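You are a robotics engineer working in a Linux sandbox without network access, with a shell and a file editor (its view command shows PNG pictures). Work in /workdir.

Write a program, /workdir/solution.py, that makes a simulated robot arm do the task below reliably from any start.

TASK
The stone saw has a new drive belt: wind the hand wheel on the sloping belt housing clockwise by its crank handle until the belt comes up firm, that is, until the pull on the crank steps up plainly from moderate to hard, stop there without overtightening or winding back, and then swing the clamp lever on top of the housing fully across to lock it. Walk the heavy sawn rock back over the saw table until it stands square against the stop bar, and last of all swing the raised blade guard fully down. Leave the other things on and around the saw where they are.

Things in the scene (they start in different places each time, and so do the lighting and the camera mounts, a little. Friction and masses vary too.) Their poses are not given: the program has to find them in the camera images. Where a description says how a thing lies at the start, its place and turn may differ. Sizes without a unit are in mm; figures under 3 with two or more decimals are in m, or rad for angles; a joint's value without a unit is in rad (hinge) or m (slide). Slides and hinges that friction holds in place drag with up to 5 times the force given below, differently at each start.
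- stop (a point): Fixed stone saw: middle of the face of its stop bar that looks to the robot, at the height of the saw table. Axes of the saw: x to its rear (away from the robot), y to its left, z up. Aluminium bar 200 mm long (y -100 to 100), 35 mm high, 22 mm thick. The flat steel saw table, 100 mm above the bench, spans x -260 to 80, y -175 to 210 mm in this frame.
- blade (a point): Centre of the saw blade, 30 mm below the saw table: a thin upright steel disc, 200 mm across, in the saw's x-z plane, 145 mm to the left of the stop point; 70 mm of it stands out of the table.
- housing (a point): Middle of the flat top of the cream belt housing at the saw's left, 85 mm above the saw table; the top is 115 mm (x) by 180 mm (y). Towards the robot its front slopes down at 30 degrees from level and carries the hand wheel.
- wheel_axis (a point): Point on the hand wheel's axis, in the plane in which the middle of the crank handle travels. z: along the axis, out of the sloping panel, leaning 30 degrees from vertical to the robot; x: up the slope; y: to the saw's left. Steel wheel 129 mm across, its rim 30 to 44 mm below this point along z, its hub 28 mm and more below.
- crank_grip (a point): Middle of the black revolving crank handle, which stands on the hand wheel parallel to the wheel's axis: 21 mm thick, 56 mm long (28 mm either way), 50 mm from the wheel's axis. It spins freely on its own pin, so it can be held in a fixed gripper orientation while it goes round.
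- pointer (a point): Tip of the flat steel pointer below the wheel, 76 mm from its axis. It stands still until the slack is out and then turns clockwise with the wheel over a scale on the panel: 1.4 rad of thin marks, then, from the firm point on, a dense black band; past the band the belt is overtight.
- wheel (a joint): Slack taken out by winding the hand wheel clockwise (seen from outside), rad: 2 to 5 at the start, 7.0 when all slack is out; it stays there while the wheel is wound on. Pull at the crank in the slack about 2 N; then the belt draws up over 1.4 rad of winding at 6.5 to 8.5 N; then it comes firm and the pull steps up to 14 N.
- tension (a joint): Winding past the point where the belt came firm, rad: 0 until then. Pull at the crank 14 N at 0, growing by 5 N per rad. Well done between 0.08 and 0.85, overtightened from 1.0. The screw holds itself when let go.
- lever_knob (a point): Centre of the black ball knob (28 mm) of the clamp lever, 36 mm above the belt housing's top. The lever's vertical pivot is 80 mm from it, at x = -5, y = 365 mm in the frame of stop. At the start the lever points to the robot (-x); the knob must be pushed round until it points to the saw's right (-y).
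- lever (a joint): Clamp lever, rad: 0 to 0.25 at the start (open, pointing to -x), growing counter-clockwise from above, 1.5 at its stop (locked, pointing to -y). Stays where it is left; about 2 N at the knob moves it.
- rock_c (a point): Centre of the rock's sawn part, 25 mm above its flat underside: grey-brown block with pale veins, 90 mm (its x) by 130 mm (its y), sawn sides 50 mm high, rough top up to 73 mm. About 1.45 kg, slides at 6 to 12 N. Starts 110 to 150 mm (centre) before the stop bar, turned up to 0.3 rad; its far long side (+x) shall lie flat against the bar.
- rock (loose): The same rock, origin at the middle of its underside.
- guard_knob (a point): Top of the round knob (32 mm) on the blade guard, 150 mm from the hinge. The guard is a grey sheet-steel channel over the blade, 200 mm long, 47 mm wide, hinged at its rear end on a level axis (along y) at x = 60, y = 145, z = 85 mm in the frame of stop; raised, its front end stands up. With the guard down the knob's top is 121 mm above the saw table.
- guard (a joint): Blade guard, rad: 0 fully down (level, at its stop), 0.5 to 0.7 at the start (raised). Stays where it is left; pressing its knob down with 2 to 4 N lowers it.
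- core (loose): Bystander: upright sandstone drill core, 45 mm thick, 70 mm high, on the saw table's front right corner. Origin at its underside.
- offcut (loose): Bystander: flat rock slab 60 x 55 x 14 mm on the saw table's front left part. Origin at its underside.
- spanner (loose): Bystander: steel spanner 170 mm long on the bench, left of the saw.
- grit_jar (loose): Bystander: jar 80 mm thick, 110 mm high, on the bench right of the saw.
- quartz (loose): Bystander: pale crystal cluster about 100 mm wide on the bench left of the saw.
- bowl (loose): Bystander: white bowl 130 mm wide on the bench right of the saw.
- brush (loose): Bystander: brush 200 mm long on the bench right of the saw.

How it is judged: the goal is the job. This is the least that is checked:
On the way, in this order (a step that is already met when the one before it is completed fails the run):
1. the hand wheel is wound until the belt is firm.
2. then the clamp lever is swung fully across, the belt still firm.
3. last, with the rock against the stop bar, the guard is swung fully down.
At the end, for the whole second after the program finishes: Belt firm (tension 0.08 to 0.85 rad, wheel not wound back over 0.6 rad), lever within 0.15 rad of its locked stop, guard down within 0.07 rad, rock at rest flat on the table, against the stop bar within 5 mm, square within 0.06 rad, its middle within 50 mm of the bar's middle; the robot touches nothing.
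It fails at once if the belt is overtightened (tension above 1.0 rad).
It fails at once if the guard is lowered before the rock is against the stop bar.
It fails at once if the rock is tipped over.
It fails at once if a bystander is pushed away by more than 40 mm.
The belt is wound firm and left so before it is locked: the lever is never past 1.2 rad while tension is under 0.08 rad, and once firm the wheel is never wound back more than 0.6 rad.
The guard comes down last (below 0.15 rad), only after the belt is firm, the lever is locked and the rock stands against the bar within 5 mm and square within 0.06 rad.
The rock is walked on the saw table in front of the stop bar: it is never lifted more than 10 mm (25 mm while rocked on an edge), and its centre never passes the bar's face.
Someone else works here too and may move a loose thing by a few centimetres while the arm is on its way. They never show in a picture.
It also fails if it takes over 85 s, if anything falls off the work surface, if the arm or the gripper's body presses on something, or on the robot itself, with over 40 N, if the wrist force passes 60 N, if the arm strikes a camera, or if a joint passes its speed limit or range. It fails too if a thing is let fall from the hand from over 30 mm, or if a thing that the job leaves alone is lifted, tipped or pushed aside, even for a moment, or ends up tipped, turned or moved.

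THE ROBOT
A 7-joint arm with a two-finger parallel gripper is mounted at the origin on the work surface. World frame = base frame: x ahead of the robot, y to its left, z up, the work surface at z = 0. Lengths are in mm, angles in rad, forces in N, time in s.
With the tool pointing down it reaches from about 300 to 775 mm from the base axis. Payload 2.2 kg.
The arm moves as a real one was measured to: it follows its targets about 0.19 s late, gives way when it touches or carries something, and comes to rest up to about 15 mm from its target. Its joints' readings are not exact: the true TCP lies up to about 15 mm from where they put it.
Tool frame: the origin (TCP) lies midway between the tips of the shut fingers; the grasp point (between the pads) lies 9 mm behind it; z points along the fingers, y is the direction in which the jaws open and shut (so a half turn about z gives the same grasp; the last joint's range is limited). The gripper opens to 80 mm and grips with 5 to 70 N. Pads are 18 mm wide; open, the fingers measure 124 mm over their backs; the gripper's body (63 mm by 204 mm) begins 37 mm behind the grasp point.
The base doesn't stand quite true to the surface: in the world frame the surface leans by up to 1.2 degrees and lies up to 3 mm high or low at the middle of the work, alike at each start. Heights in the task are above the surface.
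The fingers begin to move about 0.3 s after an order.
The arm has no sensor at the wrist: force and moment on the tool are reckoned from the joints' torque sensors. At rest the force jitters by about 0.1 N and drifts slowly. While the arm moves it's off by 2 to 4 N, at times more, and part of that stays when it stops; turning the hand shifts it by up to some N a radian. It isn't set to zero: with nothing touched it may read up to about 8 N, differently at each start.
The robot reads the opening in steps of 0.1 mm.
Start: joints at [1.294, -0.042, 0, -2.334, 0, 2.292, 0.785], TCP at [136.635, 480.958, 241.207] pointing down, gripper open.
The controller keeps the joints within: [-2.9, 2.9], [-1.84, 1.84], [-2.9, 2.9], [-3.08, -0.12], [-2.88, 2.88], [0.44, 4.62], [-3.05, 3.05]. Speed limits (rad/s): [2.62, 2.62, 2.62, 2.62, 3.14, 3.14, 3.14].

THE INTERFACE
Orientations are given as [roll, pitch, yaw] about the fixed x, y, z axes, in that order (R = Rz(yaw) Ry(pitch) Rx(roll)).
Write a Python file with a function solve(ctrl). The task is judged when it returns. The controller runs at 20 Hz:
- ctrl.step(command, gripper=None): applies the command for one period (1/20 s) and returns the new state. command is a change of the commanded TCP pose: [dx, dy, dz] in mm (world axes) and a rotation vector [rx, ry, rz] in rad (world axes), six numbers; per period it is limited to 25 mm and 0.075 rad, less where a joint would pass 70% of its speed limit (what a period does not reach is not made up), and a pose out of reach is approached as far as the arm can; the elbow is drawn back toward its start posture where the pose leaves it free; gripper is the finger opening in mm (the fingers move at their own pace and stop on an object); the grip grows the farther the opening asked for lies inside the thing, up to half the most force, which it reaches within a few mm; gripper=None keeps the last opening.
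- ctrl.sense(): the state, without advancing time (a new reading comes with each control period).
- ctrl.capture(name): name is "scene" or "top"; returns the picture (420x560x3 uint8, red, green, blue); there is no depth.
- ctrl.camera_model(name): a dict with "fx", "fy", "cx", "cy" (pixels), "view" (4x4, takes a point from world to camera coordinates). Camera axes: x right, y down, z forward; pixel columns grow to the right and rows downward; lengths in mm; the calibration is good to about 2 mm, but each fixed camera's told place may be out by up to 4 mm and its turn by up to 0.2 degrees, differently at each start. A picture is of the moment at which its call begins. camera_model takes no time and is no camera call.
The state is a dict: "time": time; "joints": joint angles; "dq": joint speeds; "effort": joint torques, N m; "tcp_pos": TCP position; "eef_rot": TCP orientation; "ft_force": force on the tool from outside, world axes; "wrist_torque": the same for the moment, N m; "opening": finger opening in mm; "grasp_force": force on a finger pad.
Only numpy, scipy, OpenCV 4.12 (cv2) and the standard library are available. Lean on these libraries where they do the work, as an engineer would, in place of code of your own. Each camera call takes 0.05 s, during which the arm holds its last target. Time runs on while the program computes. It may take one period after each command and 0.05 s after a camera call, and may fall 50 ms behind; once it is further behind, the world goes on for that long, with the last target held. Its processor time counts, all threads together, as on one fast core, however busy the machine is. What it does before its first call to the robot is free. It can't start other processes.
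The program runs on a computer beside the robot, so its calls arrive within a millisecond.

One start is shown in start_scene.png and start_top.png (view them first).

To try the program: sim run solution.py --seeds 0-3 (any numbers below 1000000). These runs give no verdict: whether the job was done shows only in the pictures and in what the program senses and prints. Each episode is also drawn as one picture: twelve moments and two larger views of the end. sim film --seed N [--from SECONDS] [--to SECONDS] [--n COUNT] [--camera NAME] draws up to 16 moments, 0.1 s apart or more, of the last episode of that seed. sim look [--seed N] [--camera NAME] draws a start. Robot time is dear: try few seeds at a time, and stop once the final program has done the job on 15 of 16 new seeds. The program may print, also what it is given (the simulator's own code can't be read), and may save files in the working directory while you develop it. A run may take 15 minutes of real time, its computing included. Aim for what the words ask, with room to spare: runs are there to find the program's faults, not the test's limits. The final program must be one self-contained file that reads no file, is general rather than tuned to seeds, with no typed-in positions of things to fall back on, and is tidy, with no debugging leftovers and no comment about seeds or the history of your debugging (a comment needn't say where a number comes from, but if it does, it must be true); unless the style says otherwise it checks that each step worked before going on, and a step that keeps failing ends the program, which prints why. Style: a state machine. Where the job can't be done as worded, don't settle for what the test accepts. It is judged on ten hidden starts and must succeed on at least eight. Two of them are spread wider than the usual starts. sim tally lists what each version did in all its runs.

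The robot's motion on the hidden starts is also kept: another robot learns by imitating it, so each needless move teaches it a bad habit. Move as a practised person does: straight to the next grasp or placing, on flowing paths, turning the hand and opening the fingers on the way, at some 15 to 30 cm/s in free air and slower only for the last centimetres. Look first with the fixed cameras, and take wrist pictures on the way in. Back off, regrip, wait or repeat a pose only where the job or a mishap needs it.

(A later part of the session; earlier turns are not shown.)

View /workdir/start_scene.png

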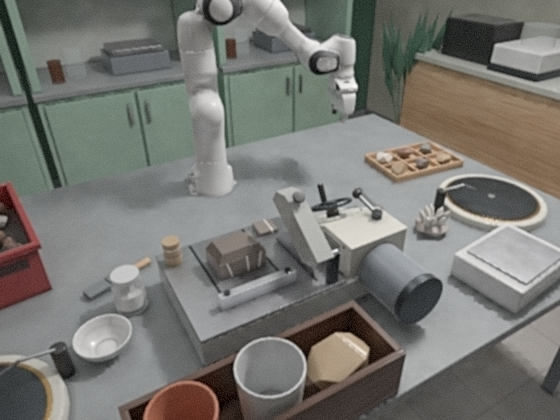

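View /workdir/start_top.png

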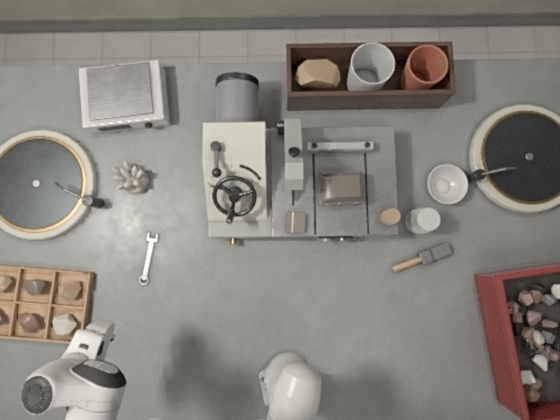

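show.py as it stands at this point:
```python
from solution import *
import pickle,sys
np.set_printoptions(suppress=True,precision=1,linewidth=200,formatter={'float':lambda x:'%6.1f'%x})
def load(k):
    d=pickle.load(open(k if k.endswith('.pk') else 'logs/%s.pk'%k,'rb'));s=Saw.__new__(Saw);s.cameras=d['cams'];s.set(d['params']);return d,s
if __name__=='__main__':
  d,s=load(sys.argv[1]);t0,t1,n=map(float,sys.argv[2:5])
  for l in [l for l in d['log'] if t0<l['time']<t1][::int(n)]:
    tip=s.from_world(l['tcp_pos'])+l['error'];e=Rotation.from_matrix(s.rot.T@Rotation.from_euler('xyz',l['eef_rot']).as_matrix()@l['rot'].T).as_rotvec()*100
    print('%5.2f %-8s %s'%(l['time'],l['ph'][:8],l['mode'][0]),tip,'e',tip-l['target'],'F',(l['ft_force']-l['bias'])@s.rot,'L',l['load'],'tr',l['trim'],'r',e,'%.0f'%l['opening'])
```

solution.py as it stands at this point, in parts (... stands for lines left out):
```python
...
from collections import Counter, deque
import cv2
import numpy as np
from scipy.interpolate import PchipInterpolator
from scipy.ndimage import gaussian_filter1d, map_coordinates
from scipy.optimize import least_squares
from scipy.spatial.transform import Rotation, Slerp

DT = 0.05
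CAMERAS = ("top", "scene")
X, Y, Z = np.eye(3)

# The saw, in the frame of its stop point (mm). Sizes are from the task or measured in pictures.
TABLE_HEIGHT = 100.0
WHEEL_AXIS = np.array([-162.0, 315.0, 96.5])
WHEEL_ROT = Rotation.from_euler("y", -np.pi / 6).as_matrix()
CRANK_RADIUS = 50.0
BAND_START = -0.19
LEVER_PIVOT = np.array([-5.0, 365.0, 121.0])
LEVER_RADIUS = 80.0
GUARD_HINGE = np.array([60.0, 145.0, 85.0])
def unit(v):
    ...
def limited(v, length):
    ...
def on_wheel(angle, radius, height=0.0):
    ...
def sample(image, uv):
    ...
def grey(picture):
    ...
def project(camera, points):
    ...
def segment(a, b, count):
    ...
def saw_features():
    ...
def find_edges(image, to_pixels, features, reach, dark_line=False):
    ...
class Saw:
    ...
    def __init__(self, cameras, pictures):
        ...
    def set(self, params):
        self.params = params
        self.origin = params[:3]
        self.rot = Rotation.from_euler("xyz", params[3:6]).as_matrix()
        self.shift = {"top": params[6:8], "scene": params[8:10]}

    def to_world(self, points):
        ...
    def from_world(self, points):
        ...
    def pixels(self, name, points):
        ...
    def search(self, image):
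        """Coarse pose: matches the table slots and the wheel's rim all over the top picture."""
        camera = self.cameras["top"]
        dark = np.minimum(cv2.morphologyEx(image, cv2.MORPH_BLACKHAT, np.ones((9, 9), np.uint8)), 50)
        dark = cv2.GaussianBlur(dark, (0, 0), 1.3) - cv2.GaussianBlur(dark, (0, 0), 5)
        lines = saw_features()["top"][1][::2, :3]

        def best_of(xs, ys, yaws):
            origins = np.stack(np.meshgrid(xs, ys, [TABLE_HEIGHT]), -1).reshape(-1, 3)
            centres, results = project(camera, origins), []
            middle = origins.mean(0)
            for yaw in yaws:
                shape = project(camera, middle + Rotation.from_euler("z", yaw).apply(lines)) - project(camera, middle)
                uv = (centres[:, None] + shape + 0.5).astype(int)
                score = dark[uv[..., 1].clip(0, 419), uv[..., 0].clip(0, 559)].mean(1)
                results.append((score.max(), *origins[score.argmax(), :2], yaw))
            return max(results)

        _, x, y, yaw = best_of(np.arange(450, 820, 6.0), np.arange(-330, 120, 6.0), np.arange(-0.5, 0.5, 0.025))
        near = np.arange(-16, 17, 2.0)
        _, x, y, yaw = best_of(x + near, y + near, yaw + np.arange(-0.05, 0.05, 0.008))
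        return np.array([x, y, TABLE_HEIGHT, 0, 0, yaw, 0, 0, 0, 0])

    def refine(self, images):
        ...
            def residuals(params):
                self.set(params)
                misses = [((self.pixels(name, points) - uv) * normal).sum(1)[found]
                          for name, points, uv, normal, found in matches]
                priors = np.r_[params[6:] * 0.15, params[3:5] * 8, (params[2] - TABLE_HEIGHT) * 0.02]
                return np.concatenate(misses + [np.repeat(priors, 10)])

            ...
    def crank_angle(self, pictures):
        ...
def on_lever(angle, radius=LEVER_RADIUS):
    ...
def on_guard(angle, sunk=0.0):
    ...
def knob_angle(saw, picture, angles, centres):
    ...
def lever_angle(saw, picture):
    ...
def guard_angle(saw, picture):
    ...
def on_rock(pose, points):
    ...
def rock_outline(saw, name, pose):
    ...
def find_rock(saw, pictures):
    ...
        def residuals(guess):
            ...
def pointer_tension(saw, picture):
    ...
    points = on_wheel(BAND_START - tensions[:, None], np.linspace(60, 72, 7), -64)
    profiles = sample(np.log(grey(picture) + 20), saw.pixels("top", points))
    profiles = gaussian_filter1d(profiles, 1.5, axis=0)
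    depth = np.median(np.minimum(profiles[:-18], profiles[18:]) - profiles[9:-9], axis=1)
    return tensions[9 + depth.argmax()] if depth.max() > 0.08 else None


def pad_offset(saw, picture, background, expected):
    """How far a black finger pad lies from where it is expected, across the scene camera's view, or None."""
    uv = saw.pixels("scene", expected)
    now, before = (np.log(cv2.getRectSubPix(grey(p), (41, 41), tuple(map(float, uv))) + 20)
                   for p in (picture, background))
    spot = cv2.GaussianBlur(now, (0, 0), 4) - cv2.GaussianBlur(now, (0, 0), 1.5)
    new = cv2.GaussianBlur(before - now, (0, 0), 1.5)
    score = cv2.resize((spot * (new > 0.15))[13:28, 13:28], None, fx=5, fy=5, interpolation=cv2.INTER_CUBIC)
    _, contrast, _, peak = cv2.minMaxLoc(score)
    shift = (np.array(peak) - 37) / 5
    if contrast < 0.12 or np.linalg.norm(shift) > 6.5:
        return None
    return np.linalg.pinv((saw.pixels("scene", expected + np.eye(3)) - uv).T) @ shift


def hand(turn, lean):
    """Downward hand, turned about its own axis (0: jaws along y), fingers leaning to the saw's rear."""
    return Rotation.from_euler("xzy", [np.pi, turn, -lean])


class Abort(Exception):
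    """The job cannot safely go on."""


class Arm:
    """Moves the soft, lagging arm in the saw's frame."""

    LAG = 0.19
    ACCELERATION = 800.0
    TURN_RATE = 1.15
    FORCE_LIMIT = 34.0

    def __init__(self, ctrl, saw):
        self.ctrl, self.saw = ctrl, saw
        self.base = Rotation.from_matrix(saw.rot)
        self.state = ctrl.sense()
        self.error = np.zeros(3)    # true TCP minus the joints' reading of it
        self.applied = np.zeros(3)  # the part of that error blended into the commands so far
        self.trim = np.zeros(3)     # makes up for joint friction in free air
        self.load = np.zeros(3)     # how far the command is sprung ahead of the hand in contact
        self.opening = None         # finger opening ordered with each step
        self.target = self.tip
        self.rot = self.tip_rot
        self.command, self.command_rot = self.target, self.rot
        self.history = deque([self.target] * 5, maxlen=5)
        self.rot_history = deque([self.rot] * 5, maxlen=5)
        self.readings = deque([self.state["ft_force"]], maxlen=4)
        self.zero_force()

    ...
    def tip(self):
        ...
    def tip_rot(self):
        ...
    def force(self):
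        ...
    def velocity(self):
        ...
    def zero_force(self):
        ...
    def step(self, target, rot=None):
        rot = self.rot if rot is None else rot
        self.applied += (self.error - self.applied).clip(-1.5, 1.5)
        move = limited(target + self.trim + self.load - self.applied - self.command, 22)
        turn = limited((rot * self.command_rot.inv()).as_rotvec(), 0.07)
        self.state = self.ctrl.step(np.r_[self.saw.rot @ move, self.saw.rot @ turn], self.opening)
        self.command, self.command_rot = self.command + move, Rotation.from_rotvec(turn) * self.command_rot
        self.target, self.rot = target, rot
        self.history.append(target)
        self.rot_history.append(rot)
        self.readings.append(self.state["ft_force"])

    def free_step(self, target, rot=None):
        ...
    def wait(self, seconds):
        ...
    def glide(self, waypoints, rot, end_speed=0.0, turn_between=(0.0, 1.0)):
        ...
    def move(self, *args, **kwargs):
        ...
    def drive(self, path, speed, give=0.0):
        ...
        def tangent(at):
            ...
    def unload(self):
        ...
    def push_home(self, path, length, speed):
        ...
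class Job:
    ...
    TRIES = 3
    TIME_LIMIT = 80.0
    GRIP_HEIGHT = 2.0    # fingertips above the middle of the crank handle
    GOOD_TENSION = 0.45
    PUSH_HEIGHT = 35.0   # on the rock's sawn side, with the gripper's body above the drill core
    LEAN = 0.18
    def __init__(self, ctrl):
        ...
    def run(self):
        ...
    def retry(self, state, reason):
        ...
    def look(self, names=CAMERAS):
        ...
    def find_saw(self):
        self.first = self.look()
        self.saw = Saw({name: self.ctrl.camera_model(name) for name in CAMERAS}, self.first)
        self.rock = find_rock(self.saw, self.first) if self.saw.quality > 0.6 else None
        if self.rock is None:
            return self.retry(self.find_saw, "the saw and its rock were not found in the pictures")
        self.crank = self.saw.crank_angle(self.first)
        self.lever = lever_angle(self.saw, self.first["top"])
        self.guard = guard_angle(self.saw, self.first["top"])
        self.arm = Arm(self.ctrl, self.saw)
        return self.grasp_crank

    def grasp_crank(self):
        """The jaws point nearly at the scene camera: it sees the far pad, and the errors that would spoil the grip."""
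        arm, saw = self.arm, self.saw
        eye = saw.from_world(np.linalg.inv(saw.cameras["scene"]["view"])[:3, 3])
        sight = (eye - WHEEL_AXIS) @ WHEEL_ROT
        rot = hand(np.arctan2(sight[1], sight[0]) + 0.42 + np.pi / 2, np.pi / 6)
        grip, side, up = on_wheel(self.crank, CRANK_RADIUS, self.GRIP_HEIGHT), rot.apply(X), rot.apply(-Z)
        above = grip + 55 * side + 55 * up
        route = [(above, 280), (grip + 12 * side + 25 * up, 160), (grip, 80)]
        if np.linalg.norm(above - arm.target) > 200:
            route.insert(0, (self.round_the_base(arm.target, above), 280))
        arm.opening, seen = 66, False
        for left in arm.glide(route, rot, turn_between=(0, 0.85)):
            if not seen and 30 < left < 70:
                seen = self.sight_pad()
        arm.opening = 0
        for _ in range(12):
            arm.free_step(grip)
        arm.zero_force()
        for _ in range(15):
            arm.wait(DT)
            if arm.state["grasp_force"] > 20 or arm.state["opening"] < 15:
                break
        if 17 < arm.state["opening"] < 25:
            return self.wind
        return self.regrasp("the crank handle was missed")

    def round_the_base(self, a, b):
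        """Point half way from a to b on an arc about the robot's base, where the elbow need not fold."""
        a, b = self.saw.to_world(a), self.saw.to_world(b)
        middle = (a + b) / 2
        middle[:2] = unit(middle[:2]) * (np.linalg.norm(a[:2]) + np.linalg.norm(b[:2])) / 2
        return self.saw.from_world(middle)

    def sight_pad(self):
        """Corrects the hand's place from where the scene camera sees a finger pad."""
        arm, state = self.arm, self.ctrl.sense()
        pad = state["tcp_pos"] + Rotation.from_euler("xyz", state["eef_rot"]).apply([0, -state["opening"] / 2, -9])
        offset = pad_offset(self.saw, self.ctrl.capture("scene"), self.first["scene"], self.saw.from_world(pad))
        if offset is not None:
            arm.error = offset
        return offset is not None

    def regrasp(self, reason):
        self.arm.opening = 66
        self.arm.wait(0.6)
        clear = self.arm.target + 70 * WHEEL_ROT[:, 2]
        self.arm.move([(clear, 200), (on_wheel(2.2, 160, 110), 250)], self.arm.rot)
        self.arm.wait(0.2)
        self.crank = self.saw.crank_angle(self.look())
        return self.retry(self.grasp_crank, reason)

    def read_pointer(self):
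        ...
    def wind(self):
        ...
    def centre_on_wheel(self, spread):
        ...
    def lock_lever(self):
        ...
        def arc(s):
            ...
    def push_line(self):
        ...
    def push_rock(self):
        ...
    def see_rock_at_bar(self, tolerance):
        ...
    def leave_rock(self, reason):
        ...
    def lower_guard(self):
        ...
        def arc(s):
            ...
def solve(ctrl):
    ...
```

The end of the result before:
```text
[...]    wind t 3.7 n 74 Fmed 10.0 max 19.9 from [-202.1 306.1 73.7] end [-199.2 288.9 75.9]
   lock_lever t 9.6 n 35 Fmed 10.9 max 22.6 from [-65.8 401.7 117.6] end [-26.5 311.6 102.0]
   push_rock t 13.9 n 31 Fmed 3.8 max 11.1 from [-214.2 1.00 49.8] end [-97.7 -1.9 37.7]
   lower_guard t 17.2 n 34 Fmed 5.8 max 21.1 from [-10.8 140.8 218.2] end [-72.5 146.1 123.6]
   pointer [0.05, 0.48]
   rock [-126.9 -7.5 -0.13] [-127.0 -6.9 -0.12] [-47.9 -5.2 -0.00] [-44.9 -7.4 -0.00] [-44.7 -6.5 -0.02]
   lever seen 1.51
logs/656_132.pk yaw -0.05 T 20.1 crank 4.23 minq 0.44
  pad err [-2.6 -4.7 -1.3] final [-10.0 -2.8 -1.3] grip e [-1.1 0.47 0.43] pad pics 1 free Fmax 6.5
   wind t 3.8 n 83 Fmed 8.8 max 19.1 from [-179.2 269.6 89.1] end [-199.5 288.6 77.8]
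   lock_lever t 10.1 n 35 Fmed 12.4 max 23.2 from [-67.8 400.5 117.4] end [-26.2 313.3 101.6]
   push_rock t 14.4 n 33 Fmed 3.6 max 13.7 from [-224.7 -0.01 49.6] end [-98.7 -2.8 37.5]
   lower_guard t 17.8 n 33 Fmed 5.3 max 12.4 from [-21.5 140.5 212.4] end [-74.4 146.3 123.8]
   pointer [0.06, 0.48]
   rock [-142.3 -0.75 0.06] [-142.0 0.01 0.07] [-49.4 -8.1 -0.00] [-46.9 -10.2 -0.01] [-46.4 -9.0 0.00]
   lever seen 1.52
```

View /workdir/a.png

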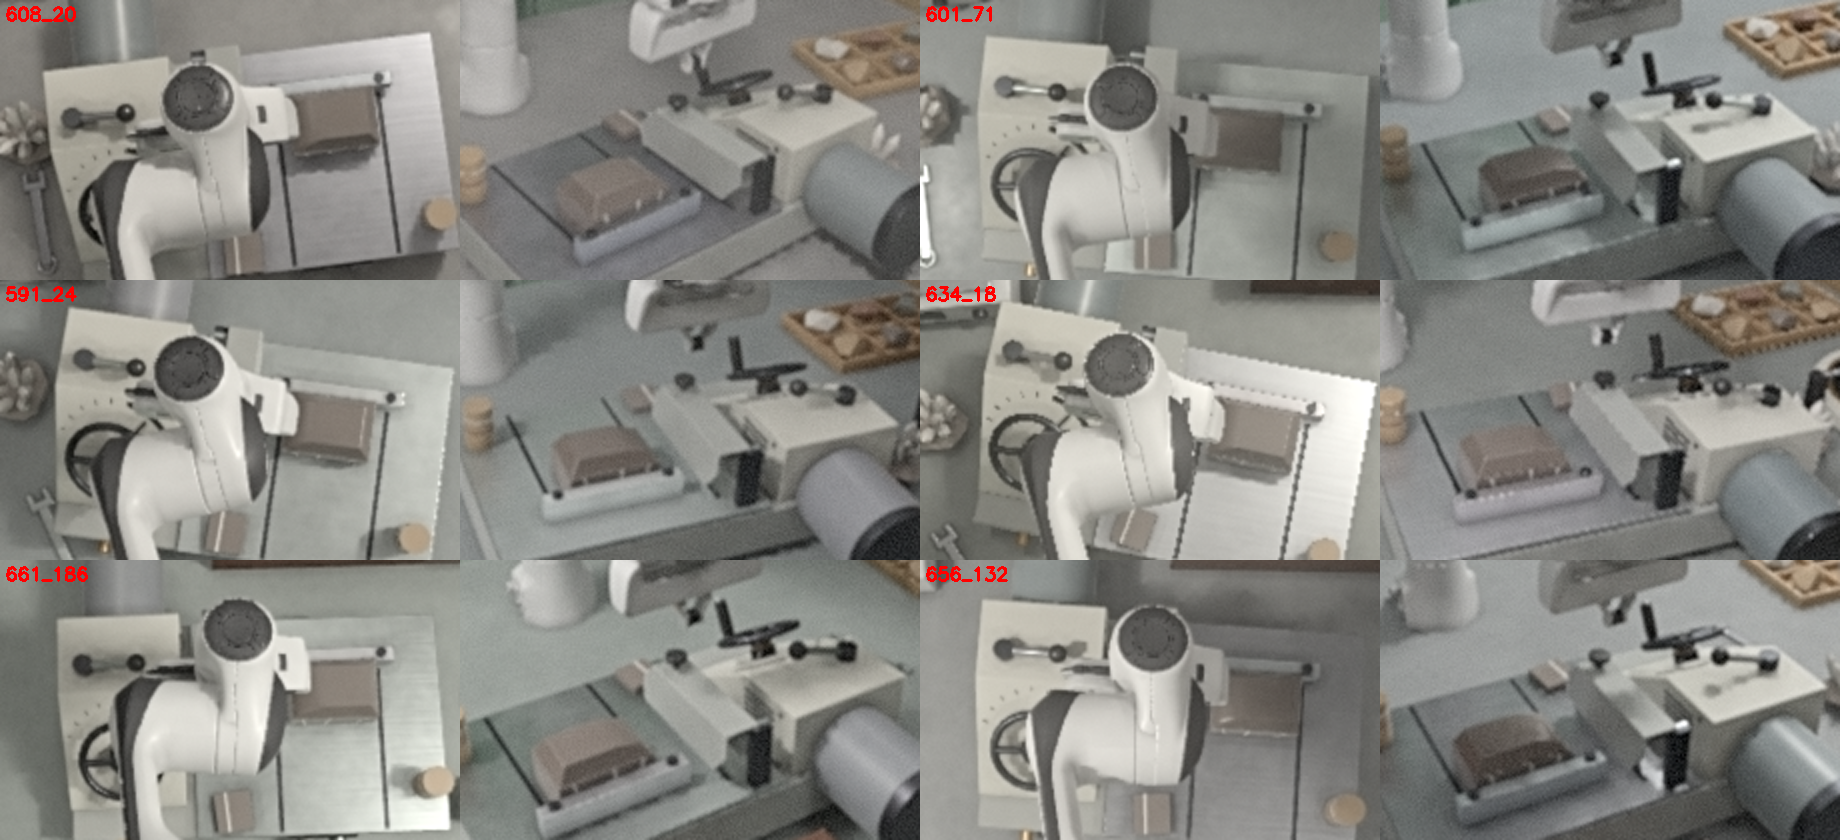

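```bash
cd /workdir; cat > pads.py <<'E'
from show import *
import glob,os
fs=sorted(glob.glob('logs/*.pk'),key=os.path.getmtime)[-int(sys.argv[1]):];T=[]
np.set_printoptions(formatter={'float':lambda x:'%5.3f'%x})
for f in fs:
    d,s=load(f);P=d['pics'];t1=[l['time'] for l in d['log'] if l['ph']=='grasp_crank'][-1];print(f,s.params)
    for n,st,p in P[2:]:
        if st['time']>t1:break
        pad=s.from_world(st['tcp_pos']+Rotation.from_euler('xyz',st['eef_rot']).apply([0,-st['opening']/2,-9]));u=s.pixels('scene',pad);o=(u-[30,28]).astype(int)
        im=cv2.resize(p[o[1]:o[1]+56,o[0]:o[0]+64,::-1],None,fx=5,fy=5,interpolation=cv2.INTER_CUBIC);cv2.circle(im,tuple(((u-o+.5)*5).astype(int)),2,(0,0,255),-1)
        e=pad_offset(s,p,P[1][2],pad)
        if e is not None:cv2.circle(im,tuple(((s.pixels('scene',pad+e)-o+.5)*5).astype(int)),2,(0,255,0),-1)
        cv2.putText(im,f[5:-3],(5,20),0,.6,(0,0,255),2);T.append(im)
while len(T)%5:T.append(T[0]*0)
cv2.imwrite('a.png',np.vstack([np.hstack(T[i:i+5]) for i in range(0,len(T),5)]))
E
python3 pads.py 14
```

View /workdir/a.png

```text
logs/632_141.pk [632.128 -141.057 97.451 0.007 0.022 -0.194 -0.509 -0.210 -0.539 -3.053]
logs/598_73.pk [598.211 -73.116 95.599 0.016 0.026 0.143 -0.995 0.004 -0.333 0.727]
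logs/646_28.pk [646.583 -28.747 95.326 0.008 0.019 -0.086 0.227 -0.130 -0.523 -0.541]
logs/687_177.pk [687.891 -177.830 98.738 0.011 0.021 0.146 1.348 -0.692 0.313 1.919]
logs/667_142.pk [667.715 -142.700 93.607 0.015 0.029 0.106 0.560 -0.201 -0.593 -1.826]
logs/601_110.pk [601.258 -110.610 100.905 0.007 0.023 -0.160 0.610 -0.643 0.144 0.493]
logs/623_80.pk [623.107 -80.674 97.424 0.009 0.030 -0.045 -0.089 0.035 0.550 -0.150]
logs/638_176.pk [638.018 -176.768 96.776 0.004 0.024 -0.107 1.064 -0.021 0.417 -0.225]
logs/608_20.pk [608.990 -20.117 98.346 0.023 0.032 0.151 -0.607 0.661 0.576 0.446]
logs/601_71.pk [601.974 -71.182 100.522 0.005 0.017 -0.094 0.070 -0.214 -0.130 0.820]
logs/591_24.pk [591.110 -24.771 96.123 0.004 0.045 -0.128 -1.061 0.577 -0.210 0.057]
logs/634_18.pk [634.133 -18.905 98.256 0.004 0.026 -0.180 0.438 -0.383 -0.291 1.044]
logs/661_186.pk [661.909 -186.764 96.108 0.011 0.025 0.015 0.897 0.332 2.361 0.812]
logs/656_132.pk [656.997 -132.761 94.973 0.009 0.021 -0.049 -0.688 0.852 -0.483 0.852]
```

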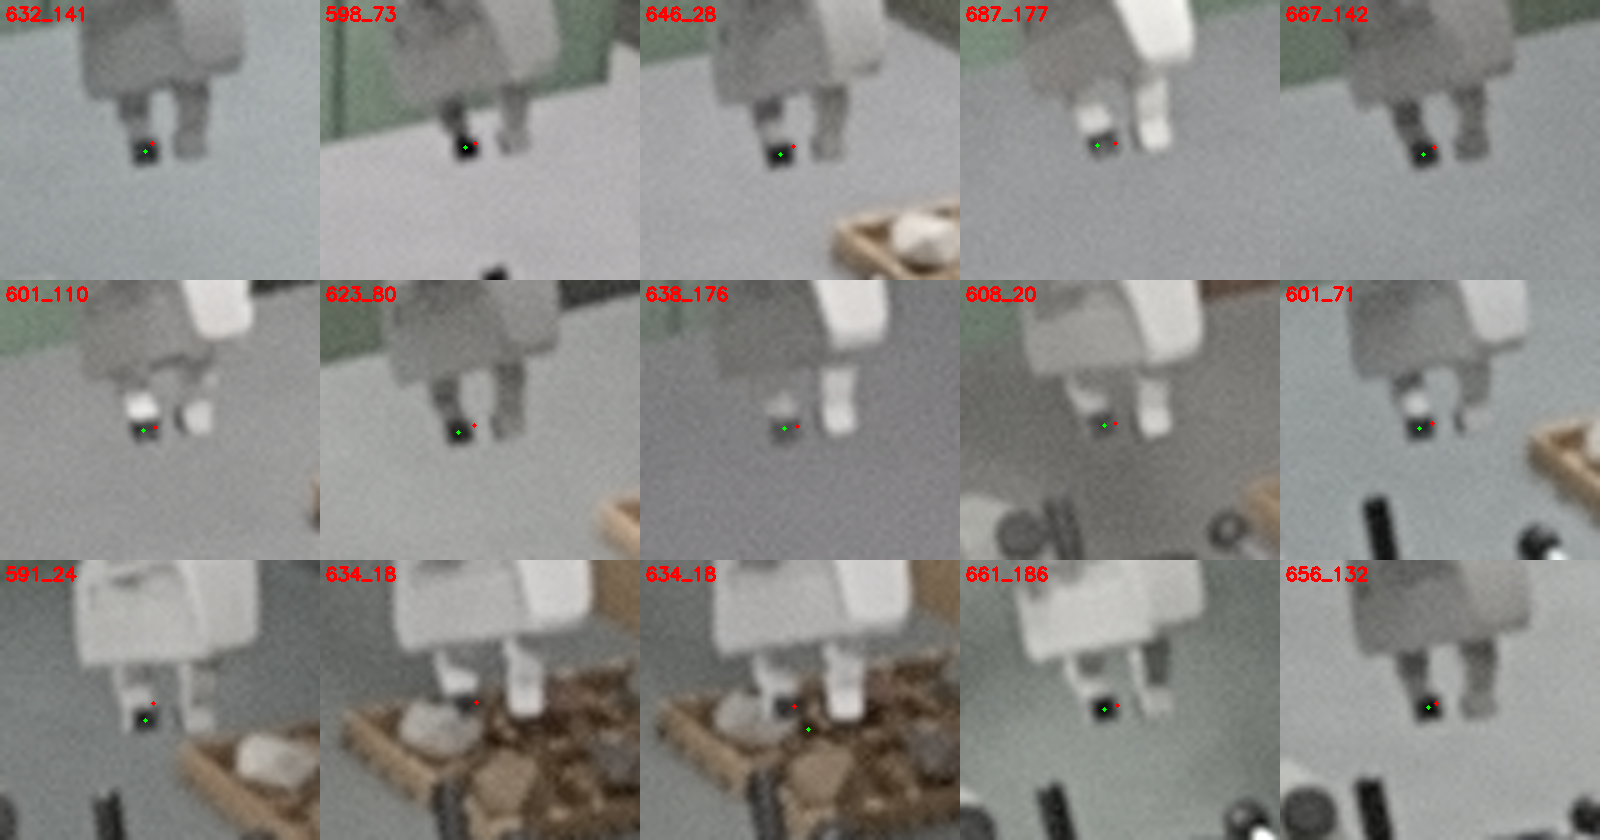

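```bash
cd /workdir; python3 - <<'E'
s=open('solution.py').read()
def rep(a,b):
    global s
    assert s.count(a)==1,a
    s=s.replace(a,b)
def between(a,b,new):
    global s
    i=s.index(a);j=s.index(b,i);s=s[:i]+new+s[j:]
rep("X, Y, Z = np.eye(3)\n","X, Y, Z = np.eye(3)\nBENCH_LEAN = np.array([0.010, 0.020])  # about the world's x and y, the same at each start; measured in pictures\n")
rep('''Rotation.from_euler("xyz", params[3:6]).as_matrix()''','''Rotation.from_euler("zxy", params[[5, 3, 4]]).as_matrix()''')
rep("TABLE_HEIGHT, 0, 0, yaw, 0, 0, 0, 0]","TABLE_HEIGHT, *BENCH_LEAN, yaw, 0, 0, 0, 0]")
rep("params[3:5] * 8,","(params[3:5] - BENCH_LEAN) * 60,")
between("def pad_offset","def hand(",'''def scene_patch(saw, picture, point, size):
    """Log brightness of the scene picture around a point."""
    centre = tuple(map(float, saw.pixels("scene", point)))
    return np.log(grey(cv2.getRectSubPix(picture, (size, size), centre)) + 20)


def pad_offset(saw, picture, expected):
    """How far a black finger pad lies from where it is expected, across the scene camera's view, or None."""
    patch = scene_patch(saw, picture, expected, 41)
    spot = cv2.GaussianBlur(patch, (0, 0), 4) - cv2.GaussianBlur(patch, (0, 0), 1.5)
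    spot = cv2.resize(spot[13:28, 13:28], None, fx=5, fy=5, interpolation=cv2.INTER_CUBIC)
    _, contrast, _, peak = cv2.minMaxLoc(spot)
    shift = (np.array(peak) - 37) / 5
    if contrast < 0.08 or np.linalg.norm(shift) > 6.5:
        return None
    pixels_per_mm = (saw.pixels("scene", expected + np.eye(3)) - saw.pixels("scene", expected)).T
    return np.linalg.pinv(pixels_per_mm) @ shift


''')
between("    def sight_pad","    def regrasp",'''    def sight_pad(self):
        """Corrects the hand's place from where the scene camera sees a finger pad against a plain background."""
        arm = self.arm
        pad = arm.tip - arm.error + arm.reading_lag + arm.tip_rot.apply([0, -arm.state["opening"] / 2, -9])
        if np.ptp(cv2.blur(scene_patch(self.saw, self.first["scene"], pad, 17), (3, 3))) > 0.3:
            return False
        offset = pad_offset(self.saw, self.ctrl.capture("scene"), pad)
        if offset is not None:
            arm.error = offset
        return offset is not None

''')
rep("30 < left < 70","25 < left < 130")
rep("        self.state = self.ctrl.step(np.r_[self.saw.rot @ move, self.saw.rot @ turn], self.opening)\n","""        before = self.tip
        self.state = self.ctrl.step(np.r_[self.saw.rot @ move, self.saw.rot @ turn], self.opening)
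        self.reading_lag = (self.tip - before) * self.READING_AGE / DT
""")
rep("    LAG = 0.19\n","    LAG = 0.19\n    READING_AGE = 0.02\n")
rep("        self.opening = None ","        self.reading_lag = np.zeros(3)  # how far the hand has moved on since its joints were read\n        self.opening = None ")
open('solution.py','w').write(s)
E
cat > t7.py <<'E'
from show import *
import glob,os
np.set_printoptions(formatter={'float':lambda x:'%6.3f'%x if abs(x)<.3 else '%6.1f'%x})
for f in sorted(glob.glob('logs/*.pk'),key=os.path.getmtime):
    d,_=load(f);P=d['pics'];s=Saw(d['cams'],{n:p for n,_,p in P[:2]});L=[l for l in d['log'] if l['ph']=='grasp_crank']
    def padof(st):return s.from_world(st['tcp_pos']+Rotation.from_euler('xyz',st['eef_rot']).apply([0,-st['opening']/2,-9]))
    st=P[2][1];i=np.argmin([abs(l['time']-st['time']) for l in L]);v=(L[i]['tcp_pos']-L[i-1]['tcp_pos'])@s.rot/.05
    o=pad_offset(s,P[2][2],padof(st));g=L[-1]['target'];far=[l for l in L if 25<np.linalg.norm(l['target']-g)<125]
    print(f[5:-3],s.params[2:],round(s.quality,2),o@WHEEL_ROT,v@WHEEL_ROT,''.join('.#'[int(np.ptp(cv2.blur(scene_patch(s,P[1][2],padof(l),17),(3,3)))>.3)] for l in far))
for f in sorted(glob.glob('data/e2*')):
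    d=pickle.load(open(f,'rb'));P=d['pics'];s=Saw(d['cams'],P[0]);st=P[2]['st'];print(f,pad_offset(s,P[2]['scene'],padof(st))@WHEEL_ROT)
E
python3 t7.py
```

```text
632_141 [  97.6  0.011  0.020 -0.193   -0.5 -0.221   -0.5   -3.0] 0.94 [  -1.9   -4.8   -4.3] [ 185.9 -146.5 -100.4] ...............
598_73 [  95.9  0.011  0.023  0.142   -1.1    0.5   -0.3    0.4] 0.92 [  -4.9   -6.0   -1.8] [ 136.8 -226.3  -78.8] ####...........
646_28 [  95.2  0.010  0.020 -0.086  0.269 -0.194   -0.5   -0.6] 0.89 [  -4.9   -7.9   -3.5] [ 197.4  -90.9 -120.7] ..........#####
687_177 [  98.9  0.009  0.021  0.146    1.4   -0.5  0.222    1.8] 0.89 [  -4.3   -6.3    1.8] [ 105.4 -222.4  -50.0] ...............
667_142 [  94.3  0.011  0.024  0.105    0.6  0.193   -0.7   -1.9] 0.89 [  -4.5   -6.9   -2.3] [ 152.5 -222.6  -62.8] ...............
601_110 [ 101.1  0.010  0.020 -0.160    0.7   -0.7  0.126    0.6] 0.87 [  -3.3   -7.4   -0.4] [ 210.9 -124.2  -99.2] ...............
623_80 [  97.9  0.009  0.025 -0.046 -0.205    0.4    0.5 -0.247] 0.94 [  -5.9   -9.6   -2.1] [ 201.3 -141.6  -93.9] ...............
638_176 [  96.8  0.008  0.022 -0.107    1.0  0.151    0.4 -0.266] 0.86 [  -3.9   -8.0   -1.8] [ 176.4 -167.1  -88.7] ...............
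608_20 [  99.3  0.014  0.024  0.150   -0.9    1.9    0.3 -0.131] 0.88 [  -4.4   -5.2   -1.5] [  83.9 -221.4  -52.3] #............
601_71 [ 100.0  0.009  0.020 -0.093  0.218   -0.6 -0.129    1.0] 0.85 [  -4.3   -7.8   -0.8] [ 125.7 -170.1 -107.5] ............#
591_24 [  97.7  0.010  0.021 -0.132   -0.9    0.4    0.3    1.4] 0.84 [  -3.7   -6.6   -6.2] [ 185.3 -109.2 -111.3] .............
Traceback (most recent call last):
  File "/workdir/t7.py", line 9, in <module>
    print(f[5:-3],s.params[2:],round(s.quality,2),o@WHEEL_ROT,v@WHEEL_ROT,''.join('.#'[int(np.ptp(cv2.blur(scene_patch(s,P[1][2],padof(l),17),(3,3)))>.3)] for l in far))
                                                  ~^~~~~~~~~~
ValueError: matmul: Input operand 0 does not have enough dimensions (has 0, gufunc core with signature (n?,k),(k,m?)->(n?,m?) requires 1)
```

```bash
cd /workdir; python3 - <<'E'
s=open('solution.py').read()
for a in ["        before = self.tip\n","        self.reading_lag = (self.tip - before) * self.READING_AGE / DT\n","    READING_AGE = 0.02\n","        self.reading_lag = np.zeros(3)  # how far the hand has moved on since its joints were read\n"," + arm.reading_lag"]:
    assert a in s;s=s.replace(a,'')
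s=s.replace("25 < left < 130","25 < left < 150")
open('solution.py','w').write(s)
E
sed -i 's/,o@WHEEL_ROT/,o if o is None else o@WHEEL_ROT/; s/<125\]/<190]/' t7.py; python3 t7.py | tail -8
cat solution.py tail.py > dev.py; sim run dev.py --seeds 15,7,20,21,22,23 | grep -v drawn; python3 rep.py 6; cp a.png b.png; python3 pads.py 6
```

View /workdir/a.png

View /workdir/b.png

```text
591_24 [  97.7  0.010  0.021 -0.132   -0.9    0.4    0.3    1.4] 0.84 [  -3.7   -6.6   -6.2] [ 185.3 -109.2 -111.3] ##................
634_18 [  98.5  0.009  0.022 -0.181    0.6 -0.237   -0.4    1.1] 0.82 None [ 158.1  -41.8  -95.8] .........###########
661_186 [  96.6  0.010  0.022  0.014    1.0    0.5    2.3    0.9] 0.89 [  -3.9   -6.7  0.228] [  71.4 -240.7  -45.6] .................
656_132 [  95.2  0.010  0.020 -0.049   -0.7    0.9   -0.4    0.9] 0.93 [  -2.6   -4.7   -1.3] [  93.2 -221.6  -55.9] ...............##
data/e2_598.pk [  -3.9   -5.0   -2.8]
data/e2_601.pk [  -1.9   -4.2   -0.4]
data/e2_632.pk [  -1.7   -4.7   -4.2]
data/e2_687.pk [  -3.5   -5.1    3.3]
seed 15: ran (20.03 s, 0.18 s of it while the program computed)
  peaks (forces smoothed over 0.04 s; joint_speed as a share of its limit): {'wrist_N': 18.73, 'joint_speed': 0.5}
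  printed:
    belt firm, pointer at 0.43 rad
    lever locked
    rock against the bar
    guard down
    log 634_18 yaw -0.18 q 0.82 err [-8.3 -2.7 -4.7]
seed 7: ran (20.55 s, 0.2 s of it while the program computed)
  peaks (forces smoothed over 0.04 s; joint_speed as a share of its limit): {'wrist_N': 20.13, 'joint_speed': 0.45}
  printed:
    belt firm, pointer at 0.47 rad
    lever locked
    rock against the bar
    guard down
    log 638_176 yaw -0.11 q 0.86 err [-8.2 -5.5 -4.7]
seed 20: ran (19.67 s, 0.22 s of it while the program computed)
  peaks (forces smoothed over 0.04 s; joint_speed as a share of its limit): {'wrist_N': 16.59, 'joint_speed': 0.46}
  printed:
    belt firm, pointer at 0.46 rad
    lever locked
    rock against the bar
    guard down
    log 618_56 yaw 0.01 q 0.87 err [-5.8 -8.2 -2.9]
seed 21: ran (20.26 s, 0.21 s of it while the program computed)
  peaks (forces smoothed over 0.04 s; joint_speed as a share of its limit): {'wrist_N': 19.13, 'joint_speed': 0.4}
  printed:
    belt firm, pointer at 0.44 rad
    lever locked
    rock against the bar
    guard down
    log 565_242 yaw -0.17 q 0.87 err [-4.2 -3.9  0.3]
seed 22: ran (19.19 s, 0.14 s of it while the program computed)
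  peaks (forces smoothed over 0.04 s; joint_speed as a share of its limit): {'wrist_N': 21.3, 'joint_speed': 0.42}
  printed:
    belt firm, pointer at 0.44 rad
    lever locked
    rock against the bar
    guard down
    log 577_40 yaw 0.06 q 0.88 err [-9.1 -5.3 -2.4]
seed 23: ran (20.68 s, 0.13 s of it while the program computed)
  peaks (forces smoothed over 0.04 s; joint_speed as a share of its limit): {'wrist_N': 23.86, 'joint_speed': 0.41}
  printed:
    belt firm, pointer at 0.47 rad
    lever locked
    rock against the bar
    guard down
    log 586_11 yaw -0.16 q 0.87 err [-4.9 -4.2 -4.6]
6 run
logs/638_176.pk yaw -0.11 T 19.1 crank 2.65 minq 0.4
  pad err [-4.2 -7.5 0.03] final [-9.4 -5.5 0.03] grip e [-1.5 -0.05 1.1] pad pics 1 free Fmax 6.4
   wind t 3.6 n 66 Fmed 6.4 max 18.8 from [-197.4 337.7 79.4] end [-200.5 288.8 78.5]
   lock_lever t 9.2 n 33 Fmed 9.5 max 18.7 from [-71.9 393.4 117.2] end [-26.7 312.4 100.5]
   push_rock t 13.4 n 34 Fmed 3.2 max 18.0 from [-227.3 3.0 49.7] end [-98.5 0.21 37.6]
   lower_guard t 16.8 n 33 Fmed 6.0 max 17.9 from [-20.1 140.7 213.1] end [-75.2 146.8 123.8]
   pointer [0.08, 0.47]
   rock [-138.1 8.8 0.20] [-137.9 10.1 0.19] [-48.9 -4.7 0.00] [-45.7 -9.6 -0.00] [-45.6 -3.6 0.01]
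   lever seen 1.48
logs/618_56.pk yaw 0.01 T 18.3 crank 1.84 minq 0.26
  pad err [-6.7 -9.2 0.37] final [-6.5 -8.2 0.37] grip e [-2.0 -1.2 0.58] pad pics 1 free Fmax 4.6
   wind t 3.3 n 59 Fmed 10.9 max 17.3 from [-176.0 361.8 91.5] end [-200.5 289.2 77.0]
   lock_lever t 8.4 n 32 Fmed 6.0 max 13.0 from [-68.8 397.7 117.6] end [-27.2 305.5 102.8]
   push_rock t 12.6 n 36 Fmed 3.5 max 11.3 from [-229.0 -7.7 50.9] end [-96.9 -9.8 37.2]
   lower_guard t 16.1 n 30 Fmed 4.9 max 15.7 from [-36.7 139.7 202.5] end [-76.2 145.6 122.7]
   pointer [0.08, 0.46]
   rock [-134.5 -7.2 0.30] [-134.6 -7.3 0.29] [-39.0 -20.6 0.04] [-44.5 -20.4 0.02] [-44.4 -19.4 0.03]
   lever seen 1.53
logs/565_242.pk yaw -0.17 T 18.9 crank 2.22 minq 0.28
  pad err [-2.0 -4.5 2.4] final [-3.5 -3.9 2.4] grip e [-1.4 -0.22 0.45] pad pics 1 free Fmax 3.9
   wind t 3.7 n 61 Fmed 10.1 max 19.7 from [-187.6 355.0 84.7] end [-199.9 287.9 77.9]
   lock_lever t 9.1 n 35 Fmed 8.7 max 19.9 from [-63.3 403.8 118.4] end [-25.8 311.4 101.4]
   push_rock t 13.3 n 32 Fmed 2.8 max 12.3 from [-214.0 10.0 50.5] end [-96.6 4.2 37.2]
   lower_guard t 16.6 n 31 Fmed 5.5 max 13.4 from [-31.6 141.0 206.0] end [-75.7 146.4 124.0]
   pointer [0.07, 0.44]
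   rock [-122.1 10.7 -0.24] [-121.6 12.9 -0.24] [-42.2 23.7 -0.02] None [-41.5 21.8 -0.02]
   lever seen 1.49
logs/634_18.pk yaw -0.18 T 18.6 crank 1.59 minq 0.38
  pad err [-2.3 -4.1 0.06] final [-9.6 -2.7 0.06] grip e [-0.14 -0.03 1.5] pad pics 1 free Fmax 4.6
   wind t 3.6 n 57 Fmed 9.0 max 15.9 from [-159.7 363.7 101.8] end [-199.8 288.5 77.9]
   lock_lever t 8.7 n 37 Fmed 10.9 max 18.5 from [-64.0 400.0 116.6] end [-26.0 311.3 102.2]
   push_rock t 13.1 n 31 Fmed 3.1 max 14.9 from [-209.8 -1.7 50.8] end [-96.4 -3.7 37.7]
   lower_guard t 16.4 n 31 Fmed 4.8 max 12.2 from [-32.5 135.2 204.8] end [-75.1 143.2 122.7]
   pointer [-0.02, 0.43]
   rock [-126.8 -5.9 -0.09] [-127.3 -6.2 -0.09] [-44.4 -1.3 -0.00] [-44.2 -1.2 0.00] [-43.9 -1.2 0.00]
   lever seen 1.22
logs/577_40.pk yaw 0.06 T 17.8 crank 1.95 minq 0.16
  pad err [-6.7 -8.8 2.4] final [-9.1 -5.3 2.4] grip e [-2.1 -1.4 1.8] pad pics 1 free Fmax 4.5
   wind t 3.0 n 57 Fmed 10.6 max 16.3 from [-176.1 358.7 92.8] end [-200.4 287.6 78.8]
   lock_lever t 8.1 n 36 Fmed 11.1 max 20.7 from [-66.0 401.0 117.8] end [-26.4 312.8 100.5]
   push_rock t 12.4 n 33 Fmed 3.0 max 12.7 from [-221.1 1.9 51.6] end [-97.6 1.7 36.6]
   lower_guard t 15.7 n 27 Fmed 5.9 max 23.8 from [-43.6 139.6 197.1] end [-80.8 145.2 123.7]
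   pointer [0.13, 0.44]
   rock [-131.7 11.1 0.21] [-131.7 12.2 0.21] [-45.5 0.58 -0.01] [-45.0 0.46 0.00] [-44.9 -0.44 0.00]
   lever seen 1.48
logs/586_11.pk yaw -0.16 T 19.3 crank 3.15 minq 0.22
  pad err [-4.0 -7.5 -1.5] final [-6.6 -4.2 -1.5] grip e [-0.22 -1.4 0.91] pad pics 1 free Fmax 4.5
   wind t 3.2 n 72 Fmed 6.2 max 17.5 from [-204.9 313.1 75.0] end [-200.3 288.5 78.0]
   lock_lever t 9.0 n 39 Fmed 15.8 max 25.8 from [-65.3 398.4 117.6] end [-24.1 313.8 101.9]
   push_rock t 13.5 n 33 Fmed 2.5 max 16.2 from [-210.8 9.2 51.5] end [-94.1 3.1 37.6]
   lower_guard t 16.9 n 34 Fmed 4.9 max 12.4 from [-22.4 134.6 211.5] end [-74.7 143.0 122.3]
   pointer [0.05, 0.47]
   rock [-122.9 8.8 -0.18] [-123.4 7.7 -0.17] [-46.3 14.7 -0.01] [-44.9 11.3 0.02] [-44.4 12.5 -0.00]
   lever seen 1.47
logs/638_176.pk [638.398 -176.858 96.832 0.008 0.022 -0.107 1.043 0.151 0.414 -0.266]
Traceback (most recent call last):
  File "/workdir/pads.py", line 11, in <module>
    e=pad_offset(s,p,P[1][2],pad)
TypeError: pad_offset() takes 3 positional arguments but 4 were given
```

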